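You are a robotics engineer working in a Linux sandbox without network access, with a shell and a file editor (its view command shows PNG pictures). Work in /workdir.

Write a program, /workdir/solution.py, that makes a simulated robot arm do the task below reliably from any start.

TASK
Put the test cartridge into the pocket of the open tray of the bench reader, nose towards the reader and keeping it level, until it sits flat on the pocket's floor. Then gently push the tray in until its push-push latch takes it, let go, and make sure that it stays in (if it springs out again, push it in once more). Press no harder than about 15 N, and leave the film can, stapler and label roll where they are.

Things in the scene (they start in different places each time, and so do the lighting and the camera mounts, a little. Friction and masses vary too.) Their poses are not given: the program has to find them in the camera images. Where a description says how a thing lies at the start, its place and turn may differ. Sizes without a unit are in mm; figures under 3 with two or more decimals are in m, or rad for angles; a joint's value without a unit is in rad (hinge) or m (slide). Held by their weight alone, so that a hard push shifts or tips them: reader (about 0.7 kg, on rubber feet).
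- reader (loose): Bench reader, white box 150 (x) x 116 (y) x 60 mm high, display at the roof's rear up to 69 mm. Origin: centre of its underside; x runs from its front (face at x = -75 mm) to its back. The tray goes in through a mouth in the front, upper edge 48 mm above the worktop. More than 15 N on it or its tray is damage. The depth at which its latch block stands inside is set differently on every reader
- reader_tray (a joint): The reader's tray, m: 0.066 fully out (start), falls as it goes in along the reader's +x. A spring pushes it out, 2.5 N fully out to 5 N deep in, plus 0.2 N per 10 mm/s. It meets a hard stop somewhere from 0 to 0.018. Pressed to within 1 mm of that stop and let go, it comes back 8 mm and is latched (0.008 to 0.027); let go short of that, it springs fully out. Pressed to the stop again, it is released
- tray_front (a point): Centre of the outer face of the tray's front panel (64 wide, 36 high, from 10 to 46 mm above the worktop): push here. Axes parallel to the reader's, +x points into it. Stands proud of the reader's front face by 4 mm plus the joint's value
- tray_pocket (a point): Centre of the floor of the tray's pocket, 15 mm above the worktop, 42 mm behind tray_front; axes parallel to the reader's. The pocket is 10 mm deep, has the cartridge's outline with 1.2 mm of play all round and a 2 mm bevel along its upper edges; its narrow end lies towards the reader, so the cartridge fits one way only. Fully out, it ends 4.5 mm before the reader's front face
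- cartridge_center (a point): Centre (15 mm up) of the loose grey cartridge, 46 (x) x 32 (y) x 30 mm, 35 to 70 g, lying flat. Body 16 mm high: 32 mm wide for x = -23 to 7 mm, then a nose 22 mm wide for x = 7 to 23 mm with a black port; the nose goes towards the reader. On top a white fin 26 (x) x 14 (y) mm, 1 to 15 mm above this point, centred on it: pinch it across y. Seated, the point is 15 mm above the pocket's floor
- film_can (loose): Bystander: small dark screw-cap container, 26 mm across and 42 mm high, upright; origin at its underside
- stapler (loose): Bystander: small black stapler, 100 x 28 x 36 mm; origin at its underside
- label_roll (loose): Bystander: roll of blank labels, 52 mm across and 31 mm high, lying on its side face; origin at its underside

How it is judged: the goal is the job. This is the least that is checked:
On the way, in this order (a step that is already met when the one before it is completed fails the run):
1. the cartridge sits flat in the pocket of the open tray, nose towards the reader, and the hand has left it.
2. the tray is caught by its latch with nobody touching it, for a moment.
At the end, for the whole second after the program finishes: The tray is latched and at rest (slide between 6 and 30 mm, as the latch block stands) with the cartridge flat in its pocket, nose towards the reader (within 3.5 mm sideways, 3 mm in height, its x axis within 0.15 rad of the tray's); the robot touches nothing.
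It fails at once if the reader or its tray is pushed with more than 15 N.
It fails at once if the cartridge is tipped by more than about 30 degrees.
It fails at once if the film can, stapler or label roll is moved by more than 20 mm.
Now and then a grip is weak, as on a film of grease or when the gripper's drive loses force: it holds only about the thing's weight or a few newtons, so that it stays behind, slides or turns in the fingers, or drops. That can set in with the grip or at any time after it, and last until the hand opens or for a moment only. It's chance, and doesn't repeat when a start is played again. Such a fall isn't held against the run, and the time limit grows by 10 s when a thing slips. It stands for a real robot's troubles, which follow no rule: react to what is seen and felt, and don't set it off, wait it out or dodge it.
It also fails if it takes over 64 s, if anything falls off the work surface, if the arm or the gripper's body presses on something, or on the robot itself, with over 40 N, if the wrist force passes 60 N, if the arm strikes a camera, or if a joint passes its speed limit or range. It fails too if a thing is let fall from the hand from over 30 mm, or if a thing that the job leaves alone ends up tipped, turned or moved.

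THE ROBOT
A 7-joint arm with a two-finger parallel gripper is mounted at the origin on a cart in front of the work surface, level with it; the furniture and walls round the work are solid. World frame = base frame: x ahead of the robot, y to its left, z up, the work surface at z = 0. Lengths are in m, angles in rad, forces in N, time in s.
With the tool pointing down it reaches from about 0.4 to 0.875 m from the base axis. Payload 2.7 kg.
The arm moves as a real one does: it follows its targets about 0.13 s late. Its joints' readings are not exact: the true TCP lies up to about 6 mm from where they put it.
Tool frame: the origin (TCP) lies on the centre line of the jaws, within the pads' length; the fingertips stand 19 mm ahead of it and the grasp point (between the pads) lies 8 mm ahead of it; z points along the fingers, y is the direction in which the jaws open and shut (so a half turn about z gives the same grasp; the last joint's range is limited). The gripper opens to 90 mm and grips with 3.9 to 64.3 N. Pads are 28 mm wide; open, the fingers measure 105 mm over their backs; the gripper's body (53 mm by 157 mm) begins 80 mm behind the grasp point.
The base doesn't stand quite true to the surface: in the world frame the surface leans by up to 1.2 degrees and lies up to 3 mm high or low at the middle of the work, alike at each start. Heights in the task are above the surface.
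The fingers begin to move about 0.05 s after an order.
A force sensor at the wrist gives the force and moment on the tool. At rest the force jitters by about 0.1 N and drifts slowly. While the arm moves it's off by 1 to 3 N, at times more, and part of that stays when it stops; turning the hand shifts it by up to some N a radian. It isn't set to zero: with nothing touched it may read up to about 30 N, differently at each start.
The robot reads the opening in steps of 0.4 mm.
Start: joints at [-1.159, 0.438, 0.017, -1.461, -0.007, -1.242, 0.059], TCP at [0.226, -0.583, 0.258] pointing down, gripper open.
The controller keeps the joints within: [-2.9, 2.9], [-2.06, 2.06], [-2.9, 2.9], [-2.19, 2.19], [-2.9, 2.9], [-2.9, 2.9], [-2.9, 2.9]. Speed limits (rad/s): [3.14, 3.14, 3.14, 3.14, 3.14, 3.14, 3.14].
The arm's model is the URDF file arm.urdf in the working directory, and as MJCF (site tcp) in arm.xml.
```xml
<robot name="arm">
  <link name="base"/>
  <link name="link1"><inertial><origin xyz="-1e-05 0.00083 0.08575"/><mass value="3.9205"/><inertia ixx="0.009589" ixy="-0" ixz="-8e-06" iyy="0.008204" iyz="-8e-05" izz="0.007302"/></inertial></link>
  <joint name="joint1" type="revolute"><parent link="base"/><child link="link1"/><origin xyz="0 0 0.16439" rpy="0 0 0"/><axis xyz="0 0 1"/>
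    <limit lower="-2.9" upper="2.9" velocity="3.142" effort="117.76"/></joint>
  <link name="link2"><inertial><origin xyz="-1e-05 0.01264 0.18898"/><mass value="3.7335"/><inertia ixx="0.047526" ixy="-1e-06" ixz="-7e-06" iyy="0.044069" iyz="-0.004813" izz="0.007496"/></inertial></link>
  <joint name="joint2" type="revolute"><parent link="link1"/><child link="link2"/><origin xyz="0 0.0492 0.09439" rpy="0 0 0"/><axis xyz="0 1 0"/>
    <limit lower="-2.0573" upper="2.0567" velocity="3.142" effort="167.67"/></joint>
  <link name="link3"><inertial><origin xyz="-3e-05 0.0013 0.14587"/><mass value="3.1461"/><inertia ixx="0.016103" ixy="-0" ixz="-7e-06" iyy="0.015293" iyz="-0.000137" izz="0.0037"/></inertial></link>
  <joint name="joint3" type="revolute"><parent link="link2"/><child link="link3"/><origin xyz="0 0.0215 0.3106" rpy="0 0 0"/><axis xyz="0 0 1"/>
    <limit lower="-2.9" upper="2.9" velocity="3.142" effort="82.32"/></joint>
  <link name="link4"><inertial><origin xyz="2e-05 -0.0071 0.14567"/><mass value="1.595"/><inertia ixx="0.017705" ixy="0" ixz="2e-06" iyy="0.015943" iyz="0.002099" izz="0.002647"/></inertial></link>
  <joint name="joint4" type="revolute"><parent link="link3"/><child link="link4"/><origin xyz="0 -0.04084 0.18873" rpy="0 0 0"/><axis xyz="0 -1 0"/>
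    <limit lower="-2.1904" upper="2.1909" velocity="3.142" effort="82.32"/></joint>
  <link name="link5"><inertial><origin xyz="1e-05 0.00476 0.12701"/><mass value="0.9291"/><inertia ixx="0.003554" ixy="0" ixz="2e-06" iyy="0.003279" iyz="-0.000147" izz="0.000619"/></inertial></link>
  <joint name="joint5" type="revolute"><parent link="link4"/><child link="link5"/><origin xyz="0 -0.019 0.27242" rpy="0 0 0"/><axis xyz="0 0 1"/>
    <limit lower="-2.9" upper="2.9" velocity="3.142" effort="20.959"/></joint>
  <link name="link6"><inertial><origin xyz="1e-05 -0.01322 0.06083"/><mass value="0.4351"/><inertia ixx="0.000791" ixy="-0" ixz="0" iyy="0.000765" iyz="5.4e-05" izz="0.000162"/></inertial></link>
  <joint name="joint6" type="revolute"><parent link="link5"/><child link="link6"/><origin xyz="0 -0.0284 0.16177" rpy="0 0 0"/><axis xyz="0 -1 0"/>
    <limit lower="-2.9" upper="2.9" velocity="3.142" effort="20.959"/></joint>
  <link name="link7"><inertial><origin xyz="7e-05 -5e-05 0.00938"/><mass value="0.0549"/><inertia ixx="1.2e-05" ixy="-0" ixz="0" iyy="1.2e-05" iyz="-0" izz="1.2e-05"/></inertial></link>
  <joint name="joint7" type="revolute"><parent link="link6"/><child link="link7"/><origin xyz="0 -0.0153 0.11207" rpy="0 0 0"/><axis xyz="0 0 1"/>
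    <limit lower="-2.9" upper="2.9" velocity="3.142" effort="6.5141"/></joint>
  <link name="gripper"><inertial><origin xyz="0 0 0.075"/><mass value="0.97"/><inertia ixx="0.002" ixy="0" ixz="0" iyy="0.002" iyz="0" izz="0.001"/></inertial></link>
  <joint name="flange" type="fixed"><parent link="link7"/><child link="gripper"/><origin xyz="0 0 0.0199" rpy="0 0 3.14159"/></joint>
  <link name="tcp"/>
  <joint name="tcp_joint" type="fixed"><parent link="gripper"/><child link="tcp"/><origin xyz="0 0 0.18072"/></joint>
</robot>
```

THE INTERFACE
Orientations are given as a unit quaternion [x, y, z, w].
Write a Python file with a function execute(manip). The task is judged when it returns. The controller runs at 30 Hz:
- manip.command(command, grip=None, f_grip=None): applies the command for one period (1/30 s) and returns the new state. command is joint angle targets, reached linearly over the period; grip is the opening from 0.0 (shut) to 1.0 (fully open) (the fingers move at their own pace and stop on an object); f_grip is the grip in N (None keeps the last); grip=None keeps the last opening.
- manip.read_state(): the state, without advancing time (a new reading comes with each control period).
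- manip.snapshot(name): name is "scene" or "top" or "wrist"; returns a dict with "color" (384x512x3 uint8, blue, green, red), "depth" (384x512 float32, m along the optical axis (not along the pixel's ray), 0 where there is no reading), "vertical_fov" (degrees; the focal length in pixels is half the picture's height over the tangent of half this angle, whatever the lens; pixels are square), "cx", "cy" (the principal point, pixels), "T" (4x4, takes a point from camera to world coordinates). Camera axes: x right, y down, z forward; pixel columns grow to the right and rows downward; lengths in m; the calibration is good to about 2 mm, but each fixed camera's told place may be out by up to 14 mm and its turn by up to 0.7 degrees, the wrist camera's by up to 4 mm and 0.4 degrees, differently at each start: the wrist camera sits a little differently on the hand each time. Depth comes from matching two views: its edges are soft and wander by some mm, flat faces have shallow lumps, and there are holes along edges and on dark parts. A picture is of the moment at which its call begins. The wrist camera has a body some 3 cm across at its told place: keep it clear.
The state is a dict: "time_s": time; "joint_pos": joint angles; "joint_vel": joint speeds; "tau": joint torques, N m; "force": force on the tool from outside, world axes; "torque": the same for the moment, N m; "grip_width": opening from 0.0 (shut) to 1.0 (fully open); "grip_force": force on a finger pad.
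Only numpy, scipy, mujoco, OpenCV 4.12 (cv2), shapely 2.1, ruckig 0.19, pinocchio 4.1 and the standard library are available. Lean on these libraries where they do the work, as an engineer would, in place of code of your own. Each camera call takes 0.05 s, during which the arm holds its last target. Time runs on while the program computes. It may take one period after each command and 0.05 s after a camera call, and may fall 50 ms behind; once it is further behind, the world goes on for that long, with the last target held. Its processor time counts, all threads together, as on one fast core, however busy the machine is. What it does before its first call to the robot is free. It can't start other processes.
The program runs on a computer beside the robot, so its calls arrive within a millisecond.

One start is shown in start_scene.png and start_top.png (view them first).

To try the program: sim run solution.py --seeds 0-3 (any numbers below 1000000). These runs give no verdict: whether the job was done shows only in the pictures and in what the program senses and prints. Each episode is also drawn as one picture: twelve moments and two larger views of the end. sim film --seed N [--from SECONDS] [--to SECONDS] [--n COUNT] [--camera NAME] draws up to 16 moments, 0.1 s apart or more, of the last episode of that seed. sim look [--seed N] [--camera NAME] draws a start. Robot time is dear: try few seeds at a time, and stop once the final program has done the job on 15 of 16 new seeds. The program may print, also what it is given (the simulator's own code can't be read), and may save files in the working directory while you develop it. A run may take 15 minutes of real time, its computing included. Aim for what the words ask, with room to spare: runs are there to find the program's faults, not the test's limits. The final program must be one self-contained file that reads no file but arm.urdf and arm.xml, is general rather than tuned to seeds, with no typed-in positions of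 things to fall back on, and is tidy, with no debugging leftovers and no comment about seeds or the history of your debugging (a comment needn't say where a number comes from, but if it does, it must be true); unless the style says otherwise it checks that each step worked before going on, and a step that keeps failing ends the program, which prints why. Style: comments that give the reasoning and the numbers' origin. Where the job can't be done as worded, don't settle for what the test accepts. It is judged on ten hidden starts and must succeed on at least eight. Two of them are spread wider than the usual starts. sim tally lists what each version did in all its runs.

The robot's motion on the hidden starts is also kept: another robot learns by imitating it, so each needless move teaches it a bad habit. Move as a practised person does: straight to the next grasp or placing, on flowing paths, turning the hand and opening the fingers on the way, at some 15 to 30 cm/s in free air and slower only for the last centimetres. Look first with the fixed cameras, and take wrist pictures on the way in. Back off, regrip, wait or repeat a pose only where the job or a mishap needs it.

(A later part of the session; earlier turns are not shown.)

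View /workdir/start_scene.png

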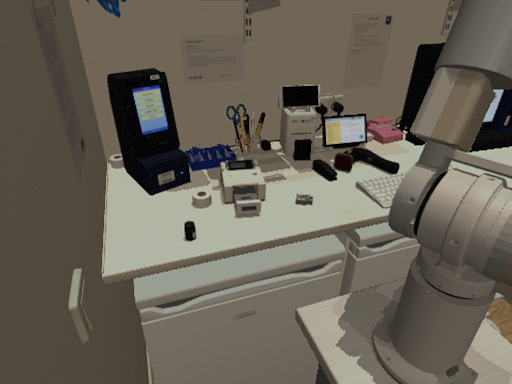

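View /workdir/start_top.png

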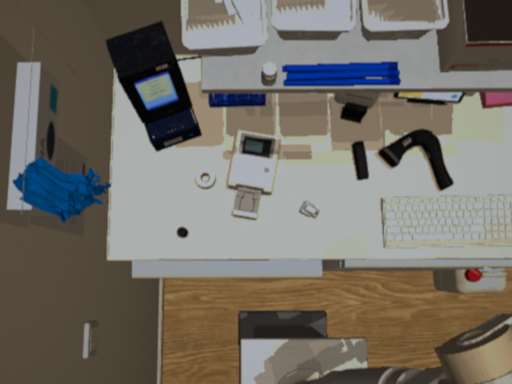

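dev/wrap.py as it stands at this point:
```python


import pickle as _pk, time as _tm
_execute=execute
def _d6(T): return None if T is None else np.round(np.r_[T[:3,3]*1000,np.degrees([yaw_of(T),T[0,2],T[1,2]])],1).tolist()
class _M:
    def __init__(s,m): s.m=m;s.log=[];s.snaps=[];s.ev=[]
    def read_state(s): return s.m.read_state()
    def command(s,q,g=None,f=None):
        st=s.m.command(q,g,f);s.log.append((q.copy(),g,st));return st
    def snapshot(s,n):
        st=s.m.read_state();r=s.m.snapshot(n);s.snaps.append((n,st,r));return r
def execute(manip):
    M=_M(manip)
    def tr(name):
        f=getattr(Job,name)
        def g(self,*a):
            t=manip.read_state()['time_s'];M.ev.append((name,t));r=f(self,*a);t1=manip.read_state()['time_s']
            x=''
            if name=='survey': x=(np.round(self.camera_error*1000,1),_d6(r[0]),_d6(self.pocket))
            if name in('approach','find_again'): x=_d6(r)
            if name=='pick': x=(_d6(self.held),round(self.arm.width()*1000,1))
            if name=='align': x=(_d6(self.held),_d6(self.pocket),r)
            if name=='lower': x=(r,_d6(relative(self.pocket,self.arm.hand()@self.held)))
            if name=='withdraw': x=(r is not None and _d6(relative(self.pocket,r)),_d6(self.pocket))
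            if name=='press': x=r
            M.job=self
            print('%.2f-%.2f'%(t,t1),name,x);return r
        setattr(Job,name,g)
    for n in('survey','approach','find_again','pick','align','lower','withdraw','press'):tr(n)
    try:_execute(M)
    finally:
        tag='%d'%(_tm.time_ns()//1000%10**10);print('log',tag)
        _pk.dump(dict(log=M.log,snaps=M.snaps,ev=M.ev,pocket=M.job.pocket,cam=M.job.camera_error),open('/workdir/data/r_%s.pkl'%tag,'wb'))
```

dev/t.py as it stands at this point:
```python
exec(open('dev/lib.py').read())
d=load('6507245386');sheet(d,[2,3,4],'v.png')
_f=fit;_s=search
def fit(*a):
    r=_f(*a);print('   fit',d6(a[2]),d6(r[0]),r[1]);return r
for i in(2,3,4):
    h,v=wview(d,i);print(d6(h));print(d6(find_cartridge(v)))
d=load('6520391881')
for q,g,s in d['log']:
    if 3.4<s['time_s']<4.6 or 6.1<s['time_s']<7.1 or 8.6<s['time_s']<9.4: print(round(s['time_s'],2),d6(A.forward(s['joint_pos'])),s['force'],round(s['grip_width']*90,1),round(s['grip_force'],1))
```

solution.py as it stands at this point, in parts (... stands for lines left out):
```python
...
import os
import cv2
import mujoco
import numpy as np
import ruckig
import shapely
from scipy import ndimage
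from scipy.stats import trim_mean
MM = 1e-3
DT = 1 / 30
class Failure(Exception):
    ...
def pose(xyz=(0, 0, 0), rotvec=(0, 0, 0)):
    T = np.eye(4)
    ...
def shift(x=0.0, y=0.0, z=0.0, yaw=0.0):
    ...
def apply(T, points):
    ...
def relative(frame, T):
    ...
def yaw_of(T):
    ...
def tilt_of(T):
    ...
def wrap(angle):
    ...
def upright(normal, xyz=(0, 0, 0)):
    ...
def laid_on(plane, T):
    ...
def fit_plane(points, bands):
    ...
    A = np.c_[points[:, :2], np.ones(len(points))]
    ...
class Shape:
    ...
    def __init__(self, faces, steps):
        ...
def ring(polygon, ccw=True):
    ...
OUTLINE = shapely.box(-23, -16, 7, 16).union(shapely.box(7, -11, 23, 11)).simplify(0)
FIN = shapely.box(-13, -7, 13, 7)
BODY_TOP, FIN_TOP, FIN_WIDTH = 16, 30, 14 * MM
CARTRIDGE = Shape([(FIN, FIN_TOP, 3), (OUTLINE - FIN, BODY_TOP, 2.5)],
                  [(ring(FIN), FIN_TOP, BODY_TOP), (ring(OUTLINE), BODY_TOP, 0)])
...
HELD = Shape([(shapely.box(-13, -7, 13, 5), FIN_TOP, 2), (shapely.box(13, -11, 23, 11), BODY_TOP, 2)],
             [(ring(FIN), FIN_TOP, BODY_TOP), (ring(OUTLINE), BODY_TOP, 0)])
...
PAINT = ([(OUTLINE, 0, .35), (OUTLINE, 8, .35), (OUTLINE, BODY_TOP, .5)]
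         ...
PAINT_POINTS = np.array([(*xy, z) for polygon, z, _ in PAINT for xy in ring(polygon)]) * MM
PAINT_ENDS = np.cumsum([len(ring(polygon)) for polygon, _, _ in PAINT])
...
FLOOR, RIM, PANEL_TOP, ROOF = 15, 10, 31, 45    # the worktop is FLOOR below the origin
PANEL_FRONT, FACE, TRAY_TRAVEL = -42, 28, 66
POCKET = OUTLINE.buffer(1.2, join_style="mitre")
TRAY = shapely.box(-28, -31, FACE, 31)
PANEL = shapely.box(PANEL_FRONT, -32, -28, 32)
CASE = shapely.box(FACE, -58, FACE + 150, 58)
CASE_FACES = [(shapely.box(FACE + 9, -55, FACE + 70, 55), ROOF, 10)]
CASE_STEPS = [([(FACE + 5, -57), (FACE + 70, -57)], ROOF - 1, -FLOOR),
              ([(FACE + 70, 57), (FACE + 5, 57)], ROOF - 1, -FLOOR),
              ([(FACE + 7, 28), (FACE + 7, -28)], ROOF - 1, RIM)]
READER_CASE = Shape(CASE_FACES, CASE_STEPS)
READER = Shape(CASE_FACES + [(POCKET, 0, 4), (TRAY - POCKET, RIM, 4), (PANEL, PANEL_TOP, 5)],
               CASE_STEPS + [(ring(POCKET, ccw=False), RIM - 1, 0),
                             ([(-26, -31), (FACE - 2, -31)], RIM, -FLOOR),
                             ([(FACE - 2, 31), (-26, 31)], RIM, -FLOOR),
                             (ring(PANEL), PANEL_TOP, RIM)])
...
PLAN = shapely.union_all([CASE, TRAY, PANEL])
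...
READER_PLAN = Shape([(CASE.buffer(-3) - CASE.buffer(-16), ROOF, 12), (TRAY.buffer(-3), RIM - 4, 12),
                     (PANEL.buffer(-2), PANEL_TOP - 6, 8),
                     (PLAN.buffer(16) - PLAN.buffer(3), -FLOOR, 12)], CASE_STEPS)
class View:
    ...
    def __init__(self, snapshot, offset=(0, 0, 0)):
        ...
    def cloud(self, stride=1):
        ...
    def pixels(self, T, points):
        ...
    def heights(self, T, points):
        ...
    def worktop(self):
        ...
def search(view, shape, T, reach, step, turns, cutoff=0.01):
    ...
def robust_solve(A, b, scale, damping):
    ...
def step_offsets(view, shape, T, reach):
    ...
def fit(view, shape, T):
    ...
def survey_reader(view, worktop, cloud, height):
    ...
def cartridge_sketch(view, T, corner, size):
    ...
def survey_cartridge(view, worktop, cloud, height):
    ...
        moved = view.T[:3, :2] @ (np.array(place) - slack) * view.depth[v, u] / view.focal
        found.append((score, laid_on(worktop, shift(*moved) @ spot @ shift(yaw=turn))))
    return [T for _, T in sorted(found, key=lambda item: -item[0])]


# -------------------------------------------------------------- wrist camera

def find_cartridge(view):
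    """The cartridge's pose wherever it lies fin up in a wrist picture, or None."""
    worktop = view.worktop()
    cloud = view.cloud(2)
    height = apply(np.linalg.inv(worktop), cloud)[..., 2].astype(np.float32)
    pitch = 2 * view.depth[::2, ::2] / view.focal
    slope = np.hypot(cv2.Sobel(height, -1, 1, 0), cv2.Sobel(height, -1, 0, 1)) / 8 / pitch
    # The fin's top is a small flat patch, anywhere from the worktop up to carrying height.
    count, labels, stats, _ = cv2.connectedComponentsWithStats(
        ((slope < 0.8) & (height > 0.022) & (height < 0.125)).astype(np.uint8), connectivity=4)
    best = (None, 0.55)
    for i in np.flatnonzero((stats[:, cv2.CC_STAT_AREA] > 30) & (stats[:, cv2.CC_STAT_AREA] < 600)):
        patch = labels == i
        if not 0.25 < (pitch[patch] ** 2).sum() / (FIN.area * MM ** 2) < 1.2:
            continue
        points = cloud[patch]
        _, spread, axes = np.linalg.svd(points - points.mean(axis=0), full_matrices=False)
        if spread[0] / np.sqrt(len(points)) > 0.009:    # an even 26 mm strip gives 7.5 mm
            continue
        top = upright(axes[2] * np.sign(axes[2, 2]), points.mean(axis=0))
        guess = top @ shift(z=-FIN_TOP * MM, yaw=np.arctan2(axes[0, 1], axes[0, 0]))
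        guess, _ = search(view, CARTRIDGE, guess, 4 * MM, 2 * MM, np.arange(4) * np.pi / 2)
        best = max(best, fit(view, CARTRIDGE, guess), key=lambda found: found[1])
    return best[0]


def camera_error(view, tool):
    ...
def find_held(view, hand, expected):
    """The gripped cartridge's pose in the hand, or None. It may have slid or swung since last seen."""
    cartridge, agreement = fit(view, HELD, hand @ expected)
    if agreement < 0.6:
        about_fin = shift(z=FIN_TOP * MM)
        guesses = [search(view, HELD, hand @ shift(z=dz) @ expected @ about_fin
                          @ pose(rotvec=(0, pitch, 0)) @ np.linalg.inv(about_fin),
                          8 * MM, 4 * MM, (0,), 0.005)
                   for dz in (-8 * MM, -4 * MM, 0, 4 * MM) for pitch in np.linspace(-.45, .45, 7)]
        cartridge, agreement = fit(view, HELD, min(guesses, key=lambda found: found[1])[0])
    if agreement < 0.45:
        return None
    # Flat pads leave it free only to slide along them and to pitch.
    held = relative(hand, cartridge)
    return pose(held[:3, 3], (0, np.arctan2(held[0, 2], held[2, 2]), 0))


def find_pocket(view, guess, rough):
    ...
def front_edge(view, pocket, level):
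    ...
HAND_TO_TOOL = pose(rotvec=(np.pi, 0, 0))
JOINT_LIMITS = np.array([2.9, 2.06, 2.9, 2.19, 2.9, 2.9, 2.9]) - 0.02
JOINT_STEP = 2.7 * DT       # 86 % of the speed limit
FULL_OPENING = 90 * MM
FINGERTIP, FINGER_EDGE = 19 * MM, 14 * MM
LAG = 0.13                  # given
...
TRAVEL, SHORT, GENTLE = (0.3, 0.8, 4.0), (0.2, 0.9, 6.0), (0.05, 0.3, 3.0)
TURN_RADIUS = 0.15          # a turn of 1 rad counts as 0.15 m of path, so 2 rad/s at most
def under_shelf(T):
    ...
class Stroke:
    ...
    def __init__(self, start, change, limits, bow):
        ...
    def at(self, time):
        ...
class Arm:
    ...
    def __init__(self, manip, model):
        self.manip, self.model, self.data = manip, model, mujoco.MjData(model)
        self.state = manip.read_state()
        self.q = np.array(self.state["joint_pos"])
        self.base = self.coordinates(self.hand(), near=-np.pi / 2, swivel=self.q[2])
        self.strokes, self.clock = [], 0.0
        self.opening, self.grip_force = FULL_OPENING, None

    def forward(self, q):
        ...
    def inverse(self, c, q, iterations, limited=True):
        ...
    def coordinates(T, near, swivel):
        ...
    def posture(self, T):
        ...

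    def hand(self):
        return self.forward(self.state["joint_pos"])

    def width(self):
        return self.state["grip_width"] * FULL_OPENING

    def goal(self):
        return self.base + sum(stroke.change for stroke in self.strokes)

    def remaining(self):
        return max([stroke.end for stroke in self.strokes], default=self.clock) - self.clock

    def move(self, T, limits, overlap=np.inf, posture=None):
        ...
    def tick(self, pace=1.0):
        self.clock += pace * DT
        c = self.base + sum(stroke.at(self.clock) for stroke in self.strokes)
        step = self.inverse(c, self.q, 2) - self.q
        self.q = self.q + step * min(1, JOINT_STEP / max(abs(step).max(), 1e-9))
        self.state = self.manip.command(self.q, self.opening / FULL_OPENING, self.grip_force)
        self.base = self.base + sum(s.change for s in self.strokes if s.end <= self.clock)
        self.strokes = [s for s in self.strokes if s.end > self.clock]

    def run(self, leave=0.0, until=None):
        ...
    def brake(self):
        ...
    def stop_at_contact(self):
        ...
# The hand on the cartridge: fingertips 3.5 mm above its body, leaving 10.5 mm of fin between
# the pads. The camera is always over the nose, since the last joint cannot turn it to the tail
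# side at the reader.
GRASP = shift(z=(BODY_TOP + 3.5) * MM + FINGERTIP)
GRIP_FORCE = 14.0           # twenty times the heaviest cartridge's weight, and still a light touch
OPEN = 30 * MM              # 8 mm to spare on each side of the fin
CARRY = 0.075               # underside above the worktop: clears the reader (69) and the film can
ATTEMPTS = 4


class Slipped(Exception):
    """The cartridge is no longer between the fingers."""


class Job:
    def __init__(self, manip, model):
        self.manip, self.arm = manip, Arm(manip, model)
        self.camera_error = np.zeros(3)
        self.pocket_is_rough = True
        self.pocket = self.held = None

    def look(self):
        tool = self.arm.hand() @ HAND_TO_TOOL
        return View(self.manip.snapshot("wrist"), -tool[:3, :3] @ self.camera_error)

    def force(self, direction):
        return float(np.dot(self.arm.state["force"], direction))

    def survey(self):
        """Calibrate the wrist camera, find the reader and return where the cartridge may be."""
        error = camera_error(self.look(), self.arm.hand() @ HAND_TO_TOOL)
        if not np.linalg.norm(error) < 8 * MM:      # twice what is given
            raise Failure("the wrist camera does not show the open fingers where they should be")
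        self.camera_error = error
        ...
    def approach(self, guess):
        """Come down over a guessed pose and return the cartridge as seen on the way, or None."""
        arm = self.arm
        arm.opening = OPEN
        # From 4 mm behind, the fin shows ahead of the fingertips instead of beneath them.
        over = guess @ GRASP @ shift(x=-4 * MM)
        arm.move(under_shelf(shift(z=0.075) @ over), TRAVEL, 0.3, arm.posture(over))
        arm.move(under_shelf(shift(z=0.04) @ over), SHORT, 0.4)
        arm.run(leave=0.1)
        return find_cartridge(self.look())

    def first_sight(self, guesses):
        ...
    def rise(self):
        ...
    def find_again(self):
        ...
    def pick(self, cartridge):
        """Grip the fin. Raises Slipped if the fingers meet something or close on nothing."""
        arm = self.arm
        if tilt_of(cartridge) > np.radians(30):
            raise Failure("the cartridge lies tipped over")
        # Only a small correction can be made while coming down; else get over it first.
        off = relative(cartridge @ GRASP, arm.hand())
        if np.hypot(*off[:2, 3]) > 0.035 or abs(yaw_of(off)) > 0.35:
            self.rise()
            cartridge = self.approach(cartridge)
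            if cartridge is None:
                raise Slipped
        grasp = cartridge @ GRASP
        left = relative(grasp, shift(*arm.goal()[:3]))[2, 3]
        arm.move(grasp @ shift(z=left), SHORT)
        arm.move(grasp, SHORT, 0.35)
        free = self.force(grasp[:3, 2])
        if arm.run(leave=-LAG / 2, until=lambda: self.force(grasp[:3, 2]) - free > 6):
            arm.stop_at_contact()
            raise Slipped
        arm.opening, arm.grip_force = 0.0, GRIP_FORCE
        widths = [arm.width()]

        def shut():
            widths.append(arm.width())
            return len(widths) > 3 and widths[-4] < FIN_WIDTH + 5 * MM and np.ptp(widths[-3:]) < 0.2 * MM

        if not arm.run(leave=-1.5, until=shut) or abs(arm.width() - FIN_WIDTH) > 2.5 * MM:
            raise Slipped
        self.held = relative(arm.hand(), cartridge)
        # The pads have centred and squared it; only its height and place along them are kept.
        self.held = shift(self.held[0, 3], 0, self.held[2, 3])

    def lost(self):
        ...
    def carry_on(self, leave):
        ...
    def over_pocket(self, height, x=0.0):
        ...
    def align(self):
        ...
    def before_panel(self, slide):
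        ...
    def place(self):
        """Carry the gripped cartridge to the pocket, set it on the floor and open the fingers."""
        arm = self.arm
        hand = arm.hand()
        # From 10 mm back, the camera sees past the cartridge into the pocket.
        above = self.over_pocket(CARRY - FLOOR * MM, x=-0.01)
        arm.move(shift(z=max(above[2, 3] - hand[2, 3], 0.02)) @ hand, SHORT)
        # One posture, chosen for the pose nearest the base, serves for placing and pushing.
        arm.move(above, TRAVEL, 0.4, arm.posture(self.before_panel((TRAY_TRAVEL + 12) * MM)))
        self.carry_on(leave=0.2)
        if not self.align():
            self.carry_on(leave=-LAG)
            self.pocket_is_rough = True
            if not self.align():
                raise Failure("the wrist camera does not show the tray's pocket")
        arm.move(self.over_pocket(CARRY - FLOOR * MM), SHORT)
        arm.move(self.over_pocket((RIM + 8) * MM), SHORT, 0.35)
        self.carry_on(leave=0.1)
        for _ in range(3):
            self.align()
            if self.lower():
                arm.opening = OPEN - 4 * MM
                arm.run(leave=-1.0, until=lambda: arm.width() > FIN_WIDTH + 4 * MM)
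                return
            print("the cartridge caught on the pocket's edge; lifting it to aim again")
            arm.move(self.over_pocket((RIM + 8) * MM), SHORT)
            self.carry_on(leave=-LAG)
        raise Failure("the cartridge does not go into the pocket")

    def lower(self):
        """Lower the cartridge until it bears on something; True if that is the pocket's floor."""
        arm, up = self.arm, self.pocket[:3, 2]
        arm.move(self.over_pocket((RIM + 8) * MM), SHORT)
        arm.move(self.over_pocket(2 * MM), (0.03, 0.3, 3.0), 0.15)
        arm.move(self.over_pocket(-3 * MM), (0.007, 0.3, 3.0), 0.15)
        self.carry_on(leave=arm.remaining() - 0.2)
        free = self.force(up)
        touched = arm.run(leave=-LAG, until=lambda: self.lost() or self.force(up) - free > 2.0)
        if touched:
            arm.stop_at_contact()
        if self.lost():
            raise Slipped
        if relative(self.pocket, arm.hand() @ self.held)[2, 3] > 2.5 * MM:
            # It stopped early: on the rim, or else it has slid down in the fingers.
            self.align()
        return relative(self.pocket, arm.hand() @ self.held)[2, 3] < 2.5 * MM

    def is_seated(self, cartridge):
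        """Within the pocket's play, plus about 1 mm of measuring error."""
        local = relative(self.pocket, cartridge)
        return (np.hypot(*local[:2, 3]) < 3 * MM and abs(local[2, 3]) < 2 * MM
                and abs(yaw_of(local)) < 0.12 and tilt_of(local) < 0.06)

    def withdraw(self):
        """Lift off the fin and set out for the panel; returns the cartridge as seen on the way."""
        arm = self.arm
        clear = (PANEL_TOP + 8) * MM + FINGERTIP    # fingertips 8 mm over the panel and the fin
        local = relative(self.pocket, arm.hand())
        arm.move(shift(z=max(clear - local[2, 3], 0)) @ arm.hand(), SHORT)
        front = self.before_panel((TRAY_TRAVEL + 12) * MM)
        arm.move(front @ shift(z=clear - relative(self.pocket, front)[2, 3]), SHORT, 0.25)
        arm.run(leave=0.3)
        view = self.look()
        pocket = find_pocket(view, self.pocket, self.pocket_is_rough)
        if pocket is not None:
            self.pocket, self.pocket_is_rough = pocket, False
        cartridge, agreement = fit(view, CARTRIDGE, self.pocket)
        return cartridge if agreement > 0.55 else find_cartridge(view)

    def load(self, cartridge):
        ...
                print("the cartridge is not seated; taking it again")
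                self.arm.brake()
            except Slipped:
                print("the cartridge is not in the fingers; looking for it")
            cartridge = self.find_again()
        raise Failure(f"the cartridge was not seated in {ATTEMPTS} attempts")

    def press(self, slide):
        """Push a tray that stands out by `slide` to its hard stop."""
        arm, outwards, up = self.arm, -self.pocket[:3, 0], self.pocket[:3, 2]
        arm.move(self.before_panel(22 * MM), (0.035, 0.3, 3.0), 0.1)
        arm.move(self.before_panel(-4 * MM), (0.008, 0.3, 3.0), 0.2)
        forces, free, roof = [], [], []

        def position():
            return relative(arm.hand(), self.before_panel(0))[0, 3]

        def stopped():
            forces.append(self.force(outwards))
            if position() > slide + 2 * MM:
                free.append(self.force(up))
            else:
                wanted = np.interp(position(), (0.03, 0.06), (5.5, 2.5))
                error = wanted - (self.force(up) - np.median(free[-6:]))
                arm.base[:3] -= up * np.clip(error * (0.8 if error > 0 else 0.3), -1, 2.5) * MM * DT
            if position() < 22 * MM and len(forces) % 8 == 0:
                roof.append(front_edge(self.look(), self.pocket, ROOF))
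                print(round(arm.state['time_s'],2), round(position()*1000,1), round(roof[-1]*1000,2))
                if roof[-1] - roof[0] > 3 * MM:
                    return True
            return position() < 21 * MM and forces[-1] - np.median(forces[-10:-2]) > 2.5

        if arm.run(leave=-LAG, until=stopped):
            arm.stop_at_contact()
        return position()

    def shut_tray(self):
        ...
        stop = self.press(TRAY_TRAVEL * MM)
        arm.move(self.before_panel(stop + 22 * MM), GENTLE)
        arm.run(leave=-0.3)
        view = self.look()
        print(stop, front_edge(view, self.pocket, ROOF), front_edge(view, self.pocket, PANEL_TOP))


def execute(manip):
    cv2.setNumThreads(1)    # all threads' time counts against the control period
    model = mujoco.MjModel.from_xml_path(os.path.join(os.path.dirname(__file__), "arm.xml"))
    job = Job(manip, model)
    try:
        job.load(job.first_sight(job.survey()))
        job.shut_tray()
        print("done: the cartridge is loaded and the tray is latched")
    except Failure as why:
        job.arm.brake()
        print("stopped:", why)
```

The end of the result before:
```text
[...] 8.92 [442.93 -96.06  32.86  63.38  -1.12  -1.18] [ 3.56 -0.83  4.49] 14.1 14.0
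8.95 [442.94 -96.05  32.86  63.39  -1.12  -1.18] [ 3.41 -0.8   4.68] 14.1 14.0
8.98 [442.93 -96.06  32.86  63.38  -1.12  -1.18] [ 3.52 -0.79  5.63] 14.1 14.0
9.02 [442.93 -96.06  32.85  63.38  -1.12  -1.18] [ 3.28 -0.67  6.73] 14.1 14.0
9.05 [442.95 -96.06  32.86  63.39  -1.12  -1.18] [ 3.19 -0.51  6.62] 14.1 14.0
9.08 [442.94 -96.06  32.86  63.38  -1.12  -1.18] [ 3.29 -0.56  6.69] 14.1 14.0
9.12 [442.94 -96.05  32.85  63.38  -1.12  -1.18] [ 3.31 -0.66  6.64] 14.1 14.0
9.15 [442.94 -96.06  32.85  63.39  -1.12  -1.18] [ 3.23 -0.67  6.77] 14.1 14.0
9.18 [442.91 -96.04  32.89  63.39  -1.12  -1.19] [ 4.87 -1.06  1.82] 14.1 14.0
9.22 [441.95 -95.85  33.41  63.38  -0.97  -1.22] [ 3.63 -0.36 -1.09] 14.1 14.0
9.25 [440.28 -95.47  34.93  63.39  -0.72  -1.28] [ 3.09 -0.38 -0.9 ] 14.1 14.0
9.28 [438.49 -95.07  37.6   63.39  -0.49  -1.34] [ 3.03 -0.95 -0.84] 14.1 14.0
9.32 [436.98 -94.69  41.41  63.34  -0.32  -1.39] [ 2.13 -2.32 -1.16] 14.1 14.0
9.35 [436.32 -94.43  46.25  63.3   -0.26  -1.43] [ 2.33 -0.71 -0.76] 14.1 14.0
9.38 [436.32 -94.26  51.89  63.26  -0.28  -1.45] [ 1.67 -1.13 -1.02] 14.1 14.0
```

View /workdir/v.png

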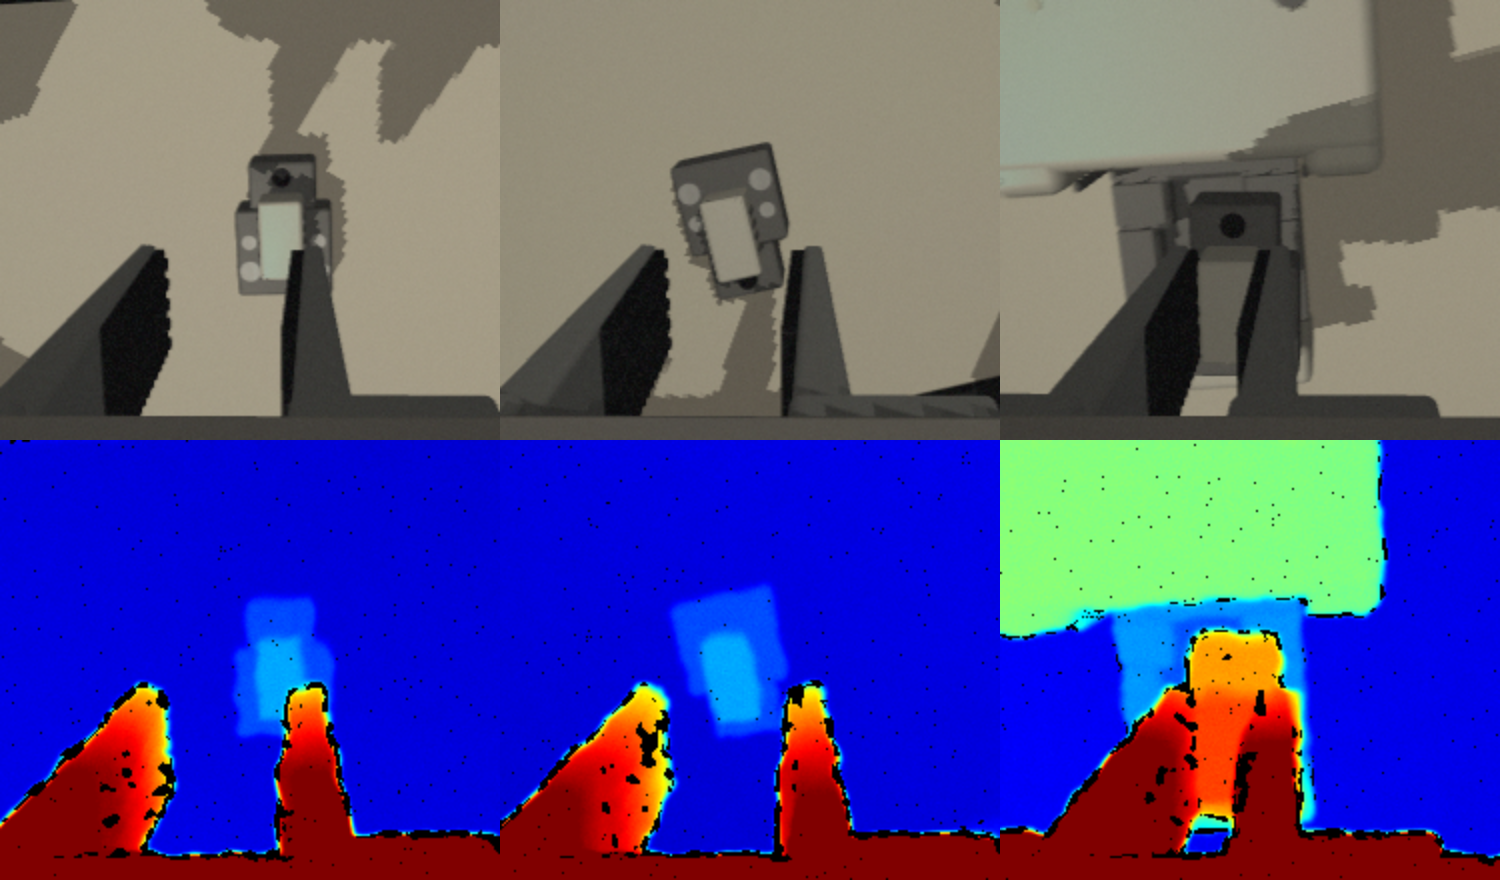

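```bash
cd /workdir; python3 - <<'E'
s=open('dev/p1.py').read()
s=s.replace("""        best = max(best, fit(view, CARTRIDGE, guess), key=lambda found: found[1])
    return best[0]
""","""        if not nose_first(view, guess):
            guess = guess @ shift(yaw=np.pi)
        best = max(best, fit(view, CARTRIDGE, guess), key=lambda found: found[1])
    cartridge = best[0]
    # If it lies flat, the wide worktop gives its lean better than its own small faces do.
    if cartridge is not None and tilt_of(relative(worktop, cartridge)) < 0.04:
        cartridge[:3, :3] = laid_on(worktop, cartridge)[:3, :3]
    return cartridge
""")
s=s.replace('''def find_cartridge(view):''','''def nose_first(view, T):
    """Whether the notches are at T's +x end. Corners hidden by a finger have no vote."""
    corners = np.array([(x, y, BODY_TOP) for x in np.r_[-21:-9:2, 11:23:2] for y in (-14, -13, 13, 14)])
    above = view.heights(T, corners * MM) / MM - BODY_TOP
    solid = 1.0 * (abs(above) < 2.5) - (above < -4)
    return solid @ np.sign(corners[:, 0]) < 0


def find_cartridge(view):''')
s=s.replace("4 * MM, 2 * MM, np.arange(4) * np.pi / 2)","4 * MM, 2 * MM, np.arange(-4, 4) * np.pi / 4)" if 0 else "4 * MM, 2 * MM, np.arange(4) * np.pi / 2)")
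s=s.replace("best = (None, 0.55)","best = (None, 0.5)      # measured: other things reach an agreement of 0.35, the cartridge 0.7 to 0.9")
open('dev/p1.py','w').write(s)

s=open('dev/p2.py').read()
s=s.replace("np.linspace(-.45, .45, 7)","np.linspace(-.6, .6, 9)")
s=s.replace("""        self.opening, self.grip_force = FULL_OPENING, None
""","""        self.opening, self.grip_force = FULL_OPENING, None
        self.forces = collections.deque([self.state["force"]] * 12, maxlen=12)
""")
s=s.replace("""    def goal(self):""","""    def force_rise(self, direction):
        \"\"\"The force along direction, over its level 0.1 to 0.4 s ago.

        The sensor's offset wanders by newtons as the arm moves, but a contact is a quick rise.
        \"\"\"
        along = np.array(self.forces) @ direction
        return along[-1] - np.median(along[:-3])

    def goal(self):""")
s=s.replace("""self.grip_force)
        self.base =""","""self.grip_force)
        self.forces.append(self.state["force"])
        self.base =""")
s=s.replace("""    def force(self, direction):
        return float(np.dot(self.arm.state["force"], direction))

""","")
s=s.replace("From 4 mm behind","From 10 mm behind").replace("shift(x=-4 * MM)","shift(x=-10 * MM)")
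s=s.replace("""        free = self.force(grasp[:3, 2])
        if arm.run(leave=-LAG / 2, until=lambda: self.force(grasp[:3, 2]) - free > 6):
            arm.stop_at_contact()
            raise Slipped
""","""        if arm.run(until=lambda: arm.force_rise(grasp[:3, 2]) > 6):
            arm.stop_at_contact()
            raise Slipped
        # Gripping before the lagging hand has arrived would press the cartridge down.
        arm.run(leave=-0.3, until=lambda: relative(grasp, arm.hand())[2, 3] < 0.7 * MM)
""")
s=s.replace("self.pocket = self.held = None","self.pocket = self.held = self.tray_posture = self.unloaded = None")
s=s.replace("""        arm.move(shift(z=max(above[2, 3] - hand[2, 3], 0.02)) @ hand, SHORT)
        # One posture, chosen for the pose nearest the base, serves for placing and pushing.
        arm.move(above, TRAVEL, 0.4, arm.posture(self.before_panel((TRAY_TRAVEL + 12) * MM)))
""","""        if np.linalg.norm(relative(self.pocket, hand)[:2, 3]) < 0.04:
            # Off the tray itself it is eased out, as a brisk start swings the hand by some mm.
            arm.move(shift(z=RIM * MM) @ hand, GENTLE)
        arm.move(shift(z=max(above[2, 3] - hand[2, 3], 0.02)) @ hand, SHORT, 0.1)
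        # One posture, chosen for the pose nearest the base, serves for placing and pushing.
        self.tray_posture = arm.posture(self.before_panel(RUN_UP))
        arm.move(above, TRAVEL, 0.4, self.tray_posture)
""")
s=s.replace("self.before_panel((TRAY_TRAVEL + 12) * MM)","self.before_panel(RUN_UP)")
s=s.replace("ATTEMPTS = 4","RUN_UP = (TRAY_TRAVEL + 12) * MM    # the fingers come down 12 mm before the open tray's panel\nATTEMPTS = 5")
s=s.replace("relative(self.pocket, front)[2, 3]), SHORT, 0.25)","relative(self.pocket, front)[2, 3]), SHORT, 0.25,\n                 self.tray_posture)")
s=s.replace("""            arm.move(self.over_pocket((RIM + 8) * MM), SHORT)
            self.carry_on(leave=-LAG)""","""            arm.move(self.over_pocket((RIM + 8) * MM), GENTLE)
            self.carry_on(leave=-LAG)""")
a=s.index("    def lower(self)");b=s.index("    def is_seated")
s=s[:a]+'''    def lower(self):
        """Lower the cartridge until it bears on something; True if that is the pocket's floor."""
        arm, up = self.arm, self.pocket[:3, 2]
        arm.move(self.over_pocket((RIM + 8) * MM), SHORT)
        # A contact builds up some 10 N per mm (measured), hence 7 mm/s for the touch-down.
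        arm.move(self.over_pocket(2 * MM), (0.022, 0.3, 3.0), 0.2)
        arm.move(self.over_pocket(-3 * MM), (0.007, 0.3, 3.0), 0.15)

        def height():
            return relative(self.pocket, arm.hand() @ self.held)[2, 3]

        def touches():
            # Above the rim the arm is still braking, which the sensor shows as up to 3 N.
            return arm.force_rise(up) > (2.0 if height() < (RIM + 1) * MM else 4.5)

        if arm.run(leave=-LAG, until=lambda: self.lost() or touches()):
            arm.stop_at_contact()
        if self.lost():
            raise Slipped
        if height() > 2.5 * MM:
            # It stopped early: on the rim, or else it has slid down in the fingers.
            self.align()
        return height() < 2.5 * MM

'''+s[b:]
a=s.index("    def press(self");b=s.index("def execute")
s=s[:a]+'''    def press(self, slide, firmness):
        """Push a tray that stands out by `slide` to its hard stop, and return where that was.

        The reader's feet slip at about 0.55 of their load (measured): 4 N, less than the spring
        needs. So the fingers also drag the panel down, which plants the feet and makes the stop
        a rise of about 2 N. Should that go unfelt, the camera sees the reader begin to move.
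        """
        arm = self.arm
        inwards, sideways, up = self.pocket[:3, :3].T
        # The stop can't be further out than 18 mm; from 21 mm on, creep.
        if slide > 21 * MM:
            arm.move(self.before_panel(21 * MM), (0.035, 0.3, 3.0), 0.1)
        arm.move(self.before_panel(-7 * MM), (0.008, 0.3, 3.0), 0.2)
        ticks, roofs = itertools.count(), []

        def position():
            return relative(arm.hand(), self.before_panel(0))[0, 3]

        def steer(load):
            # Less drag while the tray is far out, where it has the leverage to tip the reader.
            short = np.interp(position(), (0.03, 0.06), (4 + firmness, 2.5)) - load @ up
            # Gains in mm/s per N, low enough for a 10 N/mm contact and the arm's lag. Lifting
            # the panel is the worse error, so it is corrected faster.
            sink = np.clip(short * (0.8 if short > 0 else 0.3), -1, 2.5)
            if relative(self.before_panel(0), arm.hand())[2, 3] < -8 * MM:
                sink = min(sink, 0)     # the fingertips must stay on the panel
            arm.base[:3] += (np.clip(0.3 * load @ sideways, -1, 1) * sideways - sink * up) * MM * DT

        def reader_moves():
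            if next(ticks) % 6 == 0:
                roof = front_edge(self.look(), self.pocket, ROOF)
                roofs.extend([] if roof is None else [roof])
            return len(roofs) > 1 and roofs[-1] - np.median(roofs[:-1]) > firmness * 1.2 * MM

        def stopped():
            if position() > (TRAY_TRAVEL + 2) * MM:
                self.unloaded = np.median(np.array(arm.forces)[-6:], axis=0)
                return False
            load = arm.state["force"] - self.unloaded
            steer(load)
            if np.linalg.norm(load) > FORCE_LIMIT:
                return True
            return position() < min(21 * MM, slide - 4 * MM) and (
                arm.force_rise(-inwards) > firmness * 1.2 or reader_moves())

        if arm.run(leave=-LAG, until=stopped):
            arm.stop_at_contact()
        return position()

    def read_tray(self):
        """How far the tray stands out of the reader; also follows the reader if it has moved."""
        for _ in range(3):
            view = self.look()
            panel, roof = (front_edge(view, self.pocket, level) for level in (PANEL_TOP, ROOF))
            if panel is not None and roof is not None:
                self.pocket = self.pocket @ shift(x=roof - (FACE + 8) * MM)
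                # Measured with the tray fully out: the two edges are 77 mm apart.
                return roof - panel - (77 - TRAY_TRAVEL) * MM
            self.arm.run(leave=-0.1)
        raise Failure("the wrist camera does not show whether the tray stays in")

    def shut_tray(self):
        """Push the tray in with the shut fingers, let go, and see that it stays."""
        arm = self.arm
        arm.opening = 0.0
        arm.move(self.before_panel(RUN_UP), SHORT, 0.3)
        arm.run(leave=0.1)
        self.unloaded = arm.state["force"]
        slide = TRAY_TRAVEL * MM
        # A push that ended too soon is repeated more firmly.
        for firmness in (1.0, 1.7, 2.4):
            stop = self.press(slide, firmness)
            # Latched, the tray comes back 8 mm and stays; if not, it follows the fingers.
            arm.move(self.before_panel(stop + 22 * MM), GENTLE)
            arm.run(leave=-0.4)
            slide = self.read_tray()
            gap = relative(arm.hand(), self.before_panel(slide))[0, 3]
            if gap > 7 * MM and slide < 31 * MM:
                return slide
            print("the latch did not take the tray; pushing again")
        raise Failure("the tray does not stay in")


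'''+s[b:]
s=s.replace("ATTEMPTS = 5","FORCE_LIMIT = 11.5          # leaves room for one period's overshoot under the 15 N allowed\nATTEMPTS = 5")
s=s.replace("""        job.shut_tray()
        print("done: the cartridge is loaded and the tray is latched")""","""        slide = job.shut_tray()
        print(f"done: the cartridge is seated and the tray is latched, {slide / MM:.0f} mm out")""")
open('dev/p2.py','w').write(s)
s=open('dev/p1.py').read()
s=s.replace("import os\n","import collections\nimport itertools\nimport os\n")
open('dev/p1.py','w').write(s)
s=open('dev/wrap.py').read()
s=s.replace("if name=='press': x=r","if name=='press': x=round(r*1000,1)\n            if name=='read_tray': x=(round(r*1000,1),_d6(self.pocket))").replace("'withdraw','press'","'withdraw','press','read_tray'")
open('dev/wrap.py','w').write(s)
E
cat dev/p1.py dev/p2.py > solution.py
python3 -c "
exec(open('dev/lib.py').read())
d=load('6507245386')
for i in(2,3): print(d6(find_cartridge(wview(d,i)[1])))
for f in sorted(glob.glob('data/r_*'))[-7:]:
  d=pickle.load(open(f,'rb'));i=[k for k,(n,st,_) in enumerate(d['snaps']) if st['time_s']<[t for n,t in d['ev'] if n=='press'][0]][-1];v=wview(d,i)[1];print([front_edge(v,d['pocket'],l) for l in (PANEL_TOP,ROOF)])
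"
for s in $(seq 100 135); do sim look --seed $s --camera top; done | cut -d' ' -f2 > looks.txt
python3 -c "
import cv2,numpy as np
im=[cv2.imread(l.strip())[90:280,85:405] for l in open('looks.txt')]
for i,m in enumerate(im): cv2.putText(m,str(100+i),(280,185),0,.5,(0,0,255))
cv2.imwrite('v.png',np.vstack([np.hstack(im[i:i+6]) for i in range(0,36,6)]))"
```

View /workdir/v.png

```text
Traceback (most recent call last):
  File "<string>", line 2, in <module>
    exec(open('dev/lib.py').read())
    ~~~~^^^^^^^^^^^^^^^^^^^^^^^^^^^
  File "<string>", line 8, in <module>
  File "<string>", line 506, in __init__
KeyError: 'force'
```

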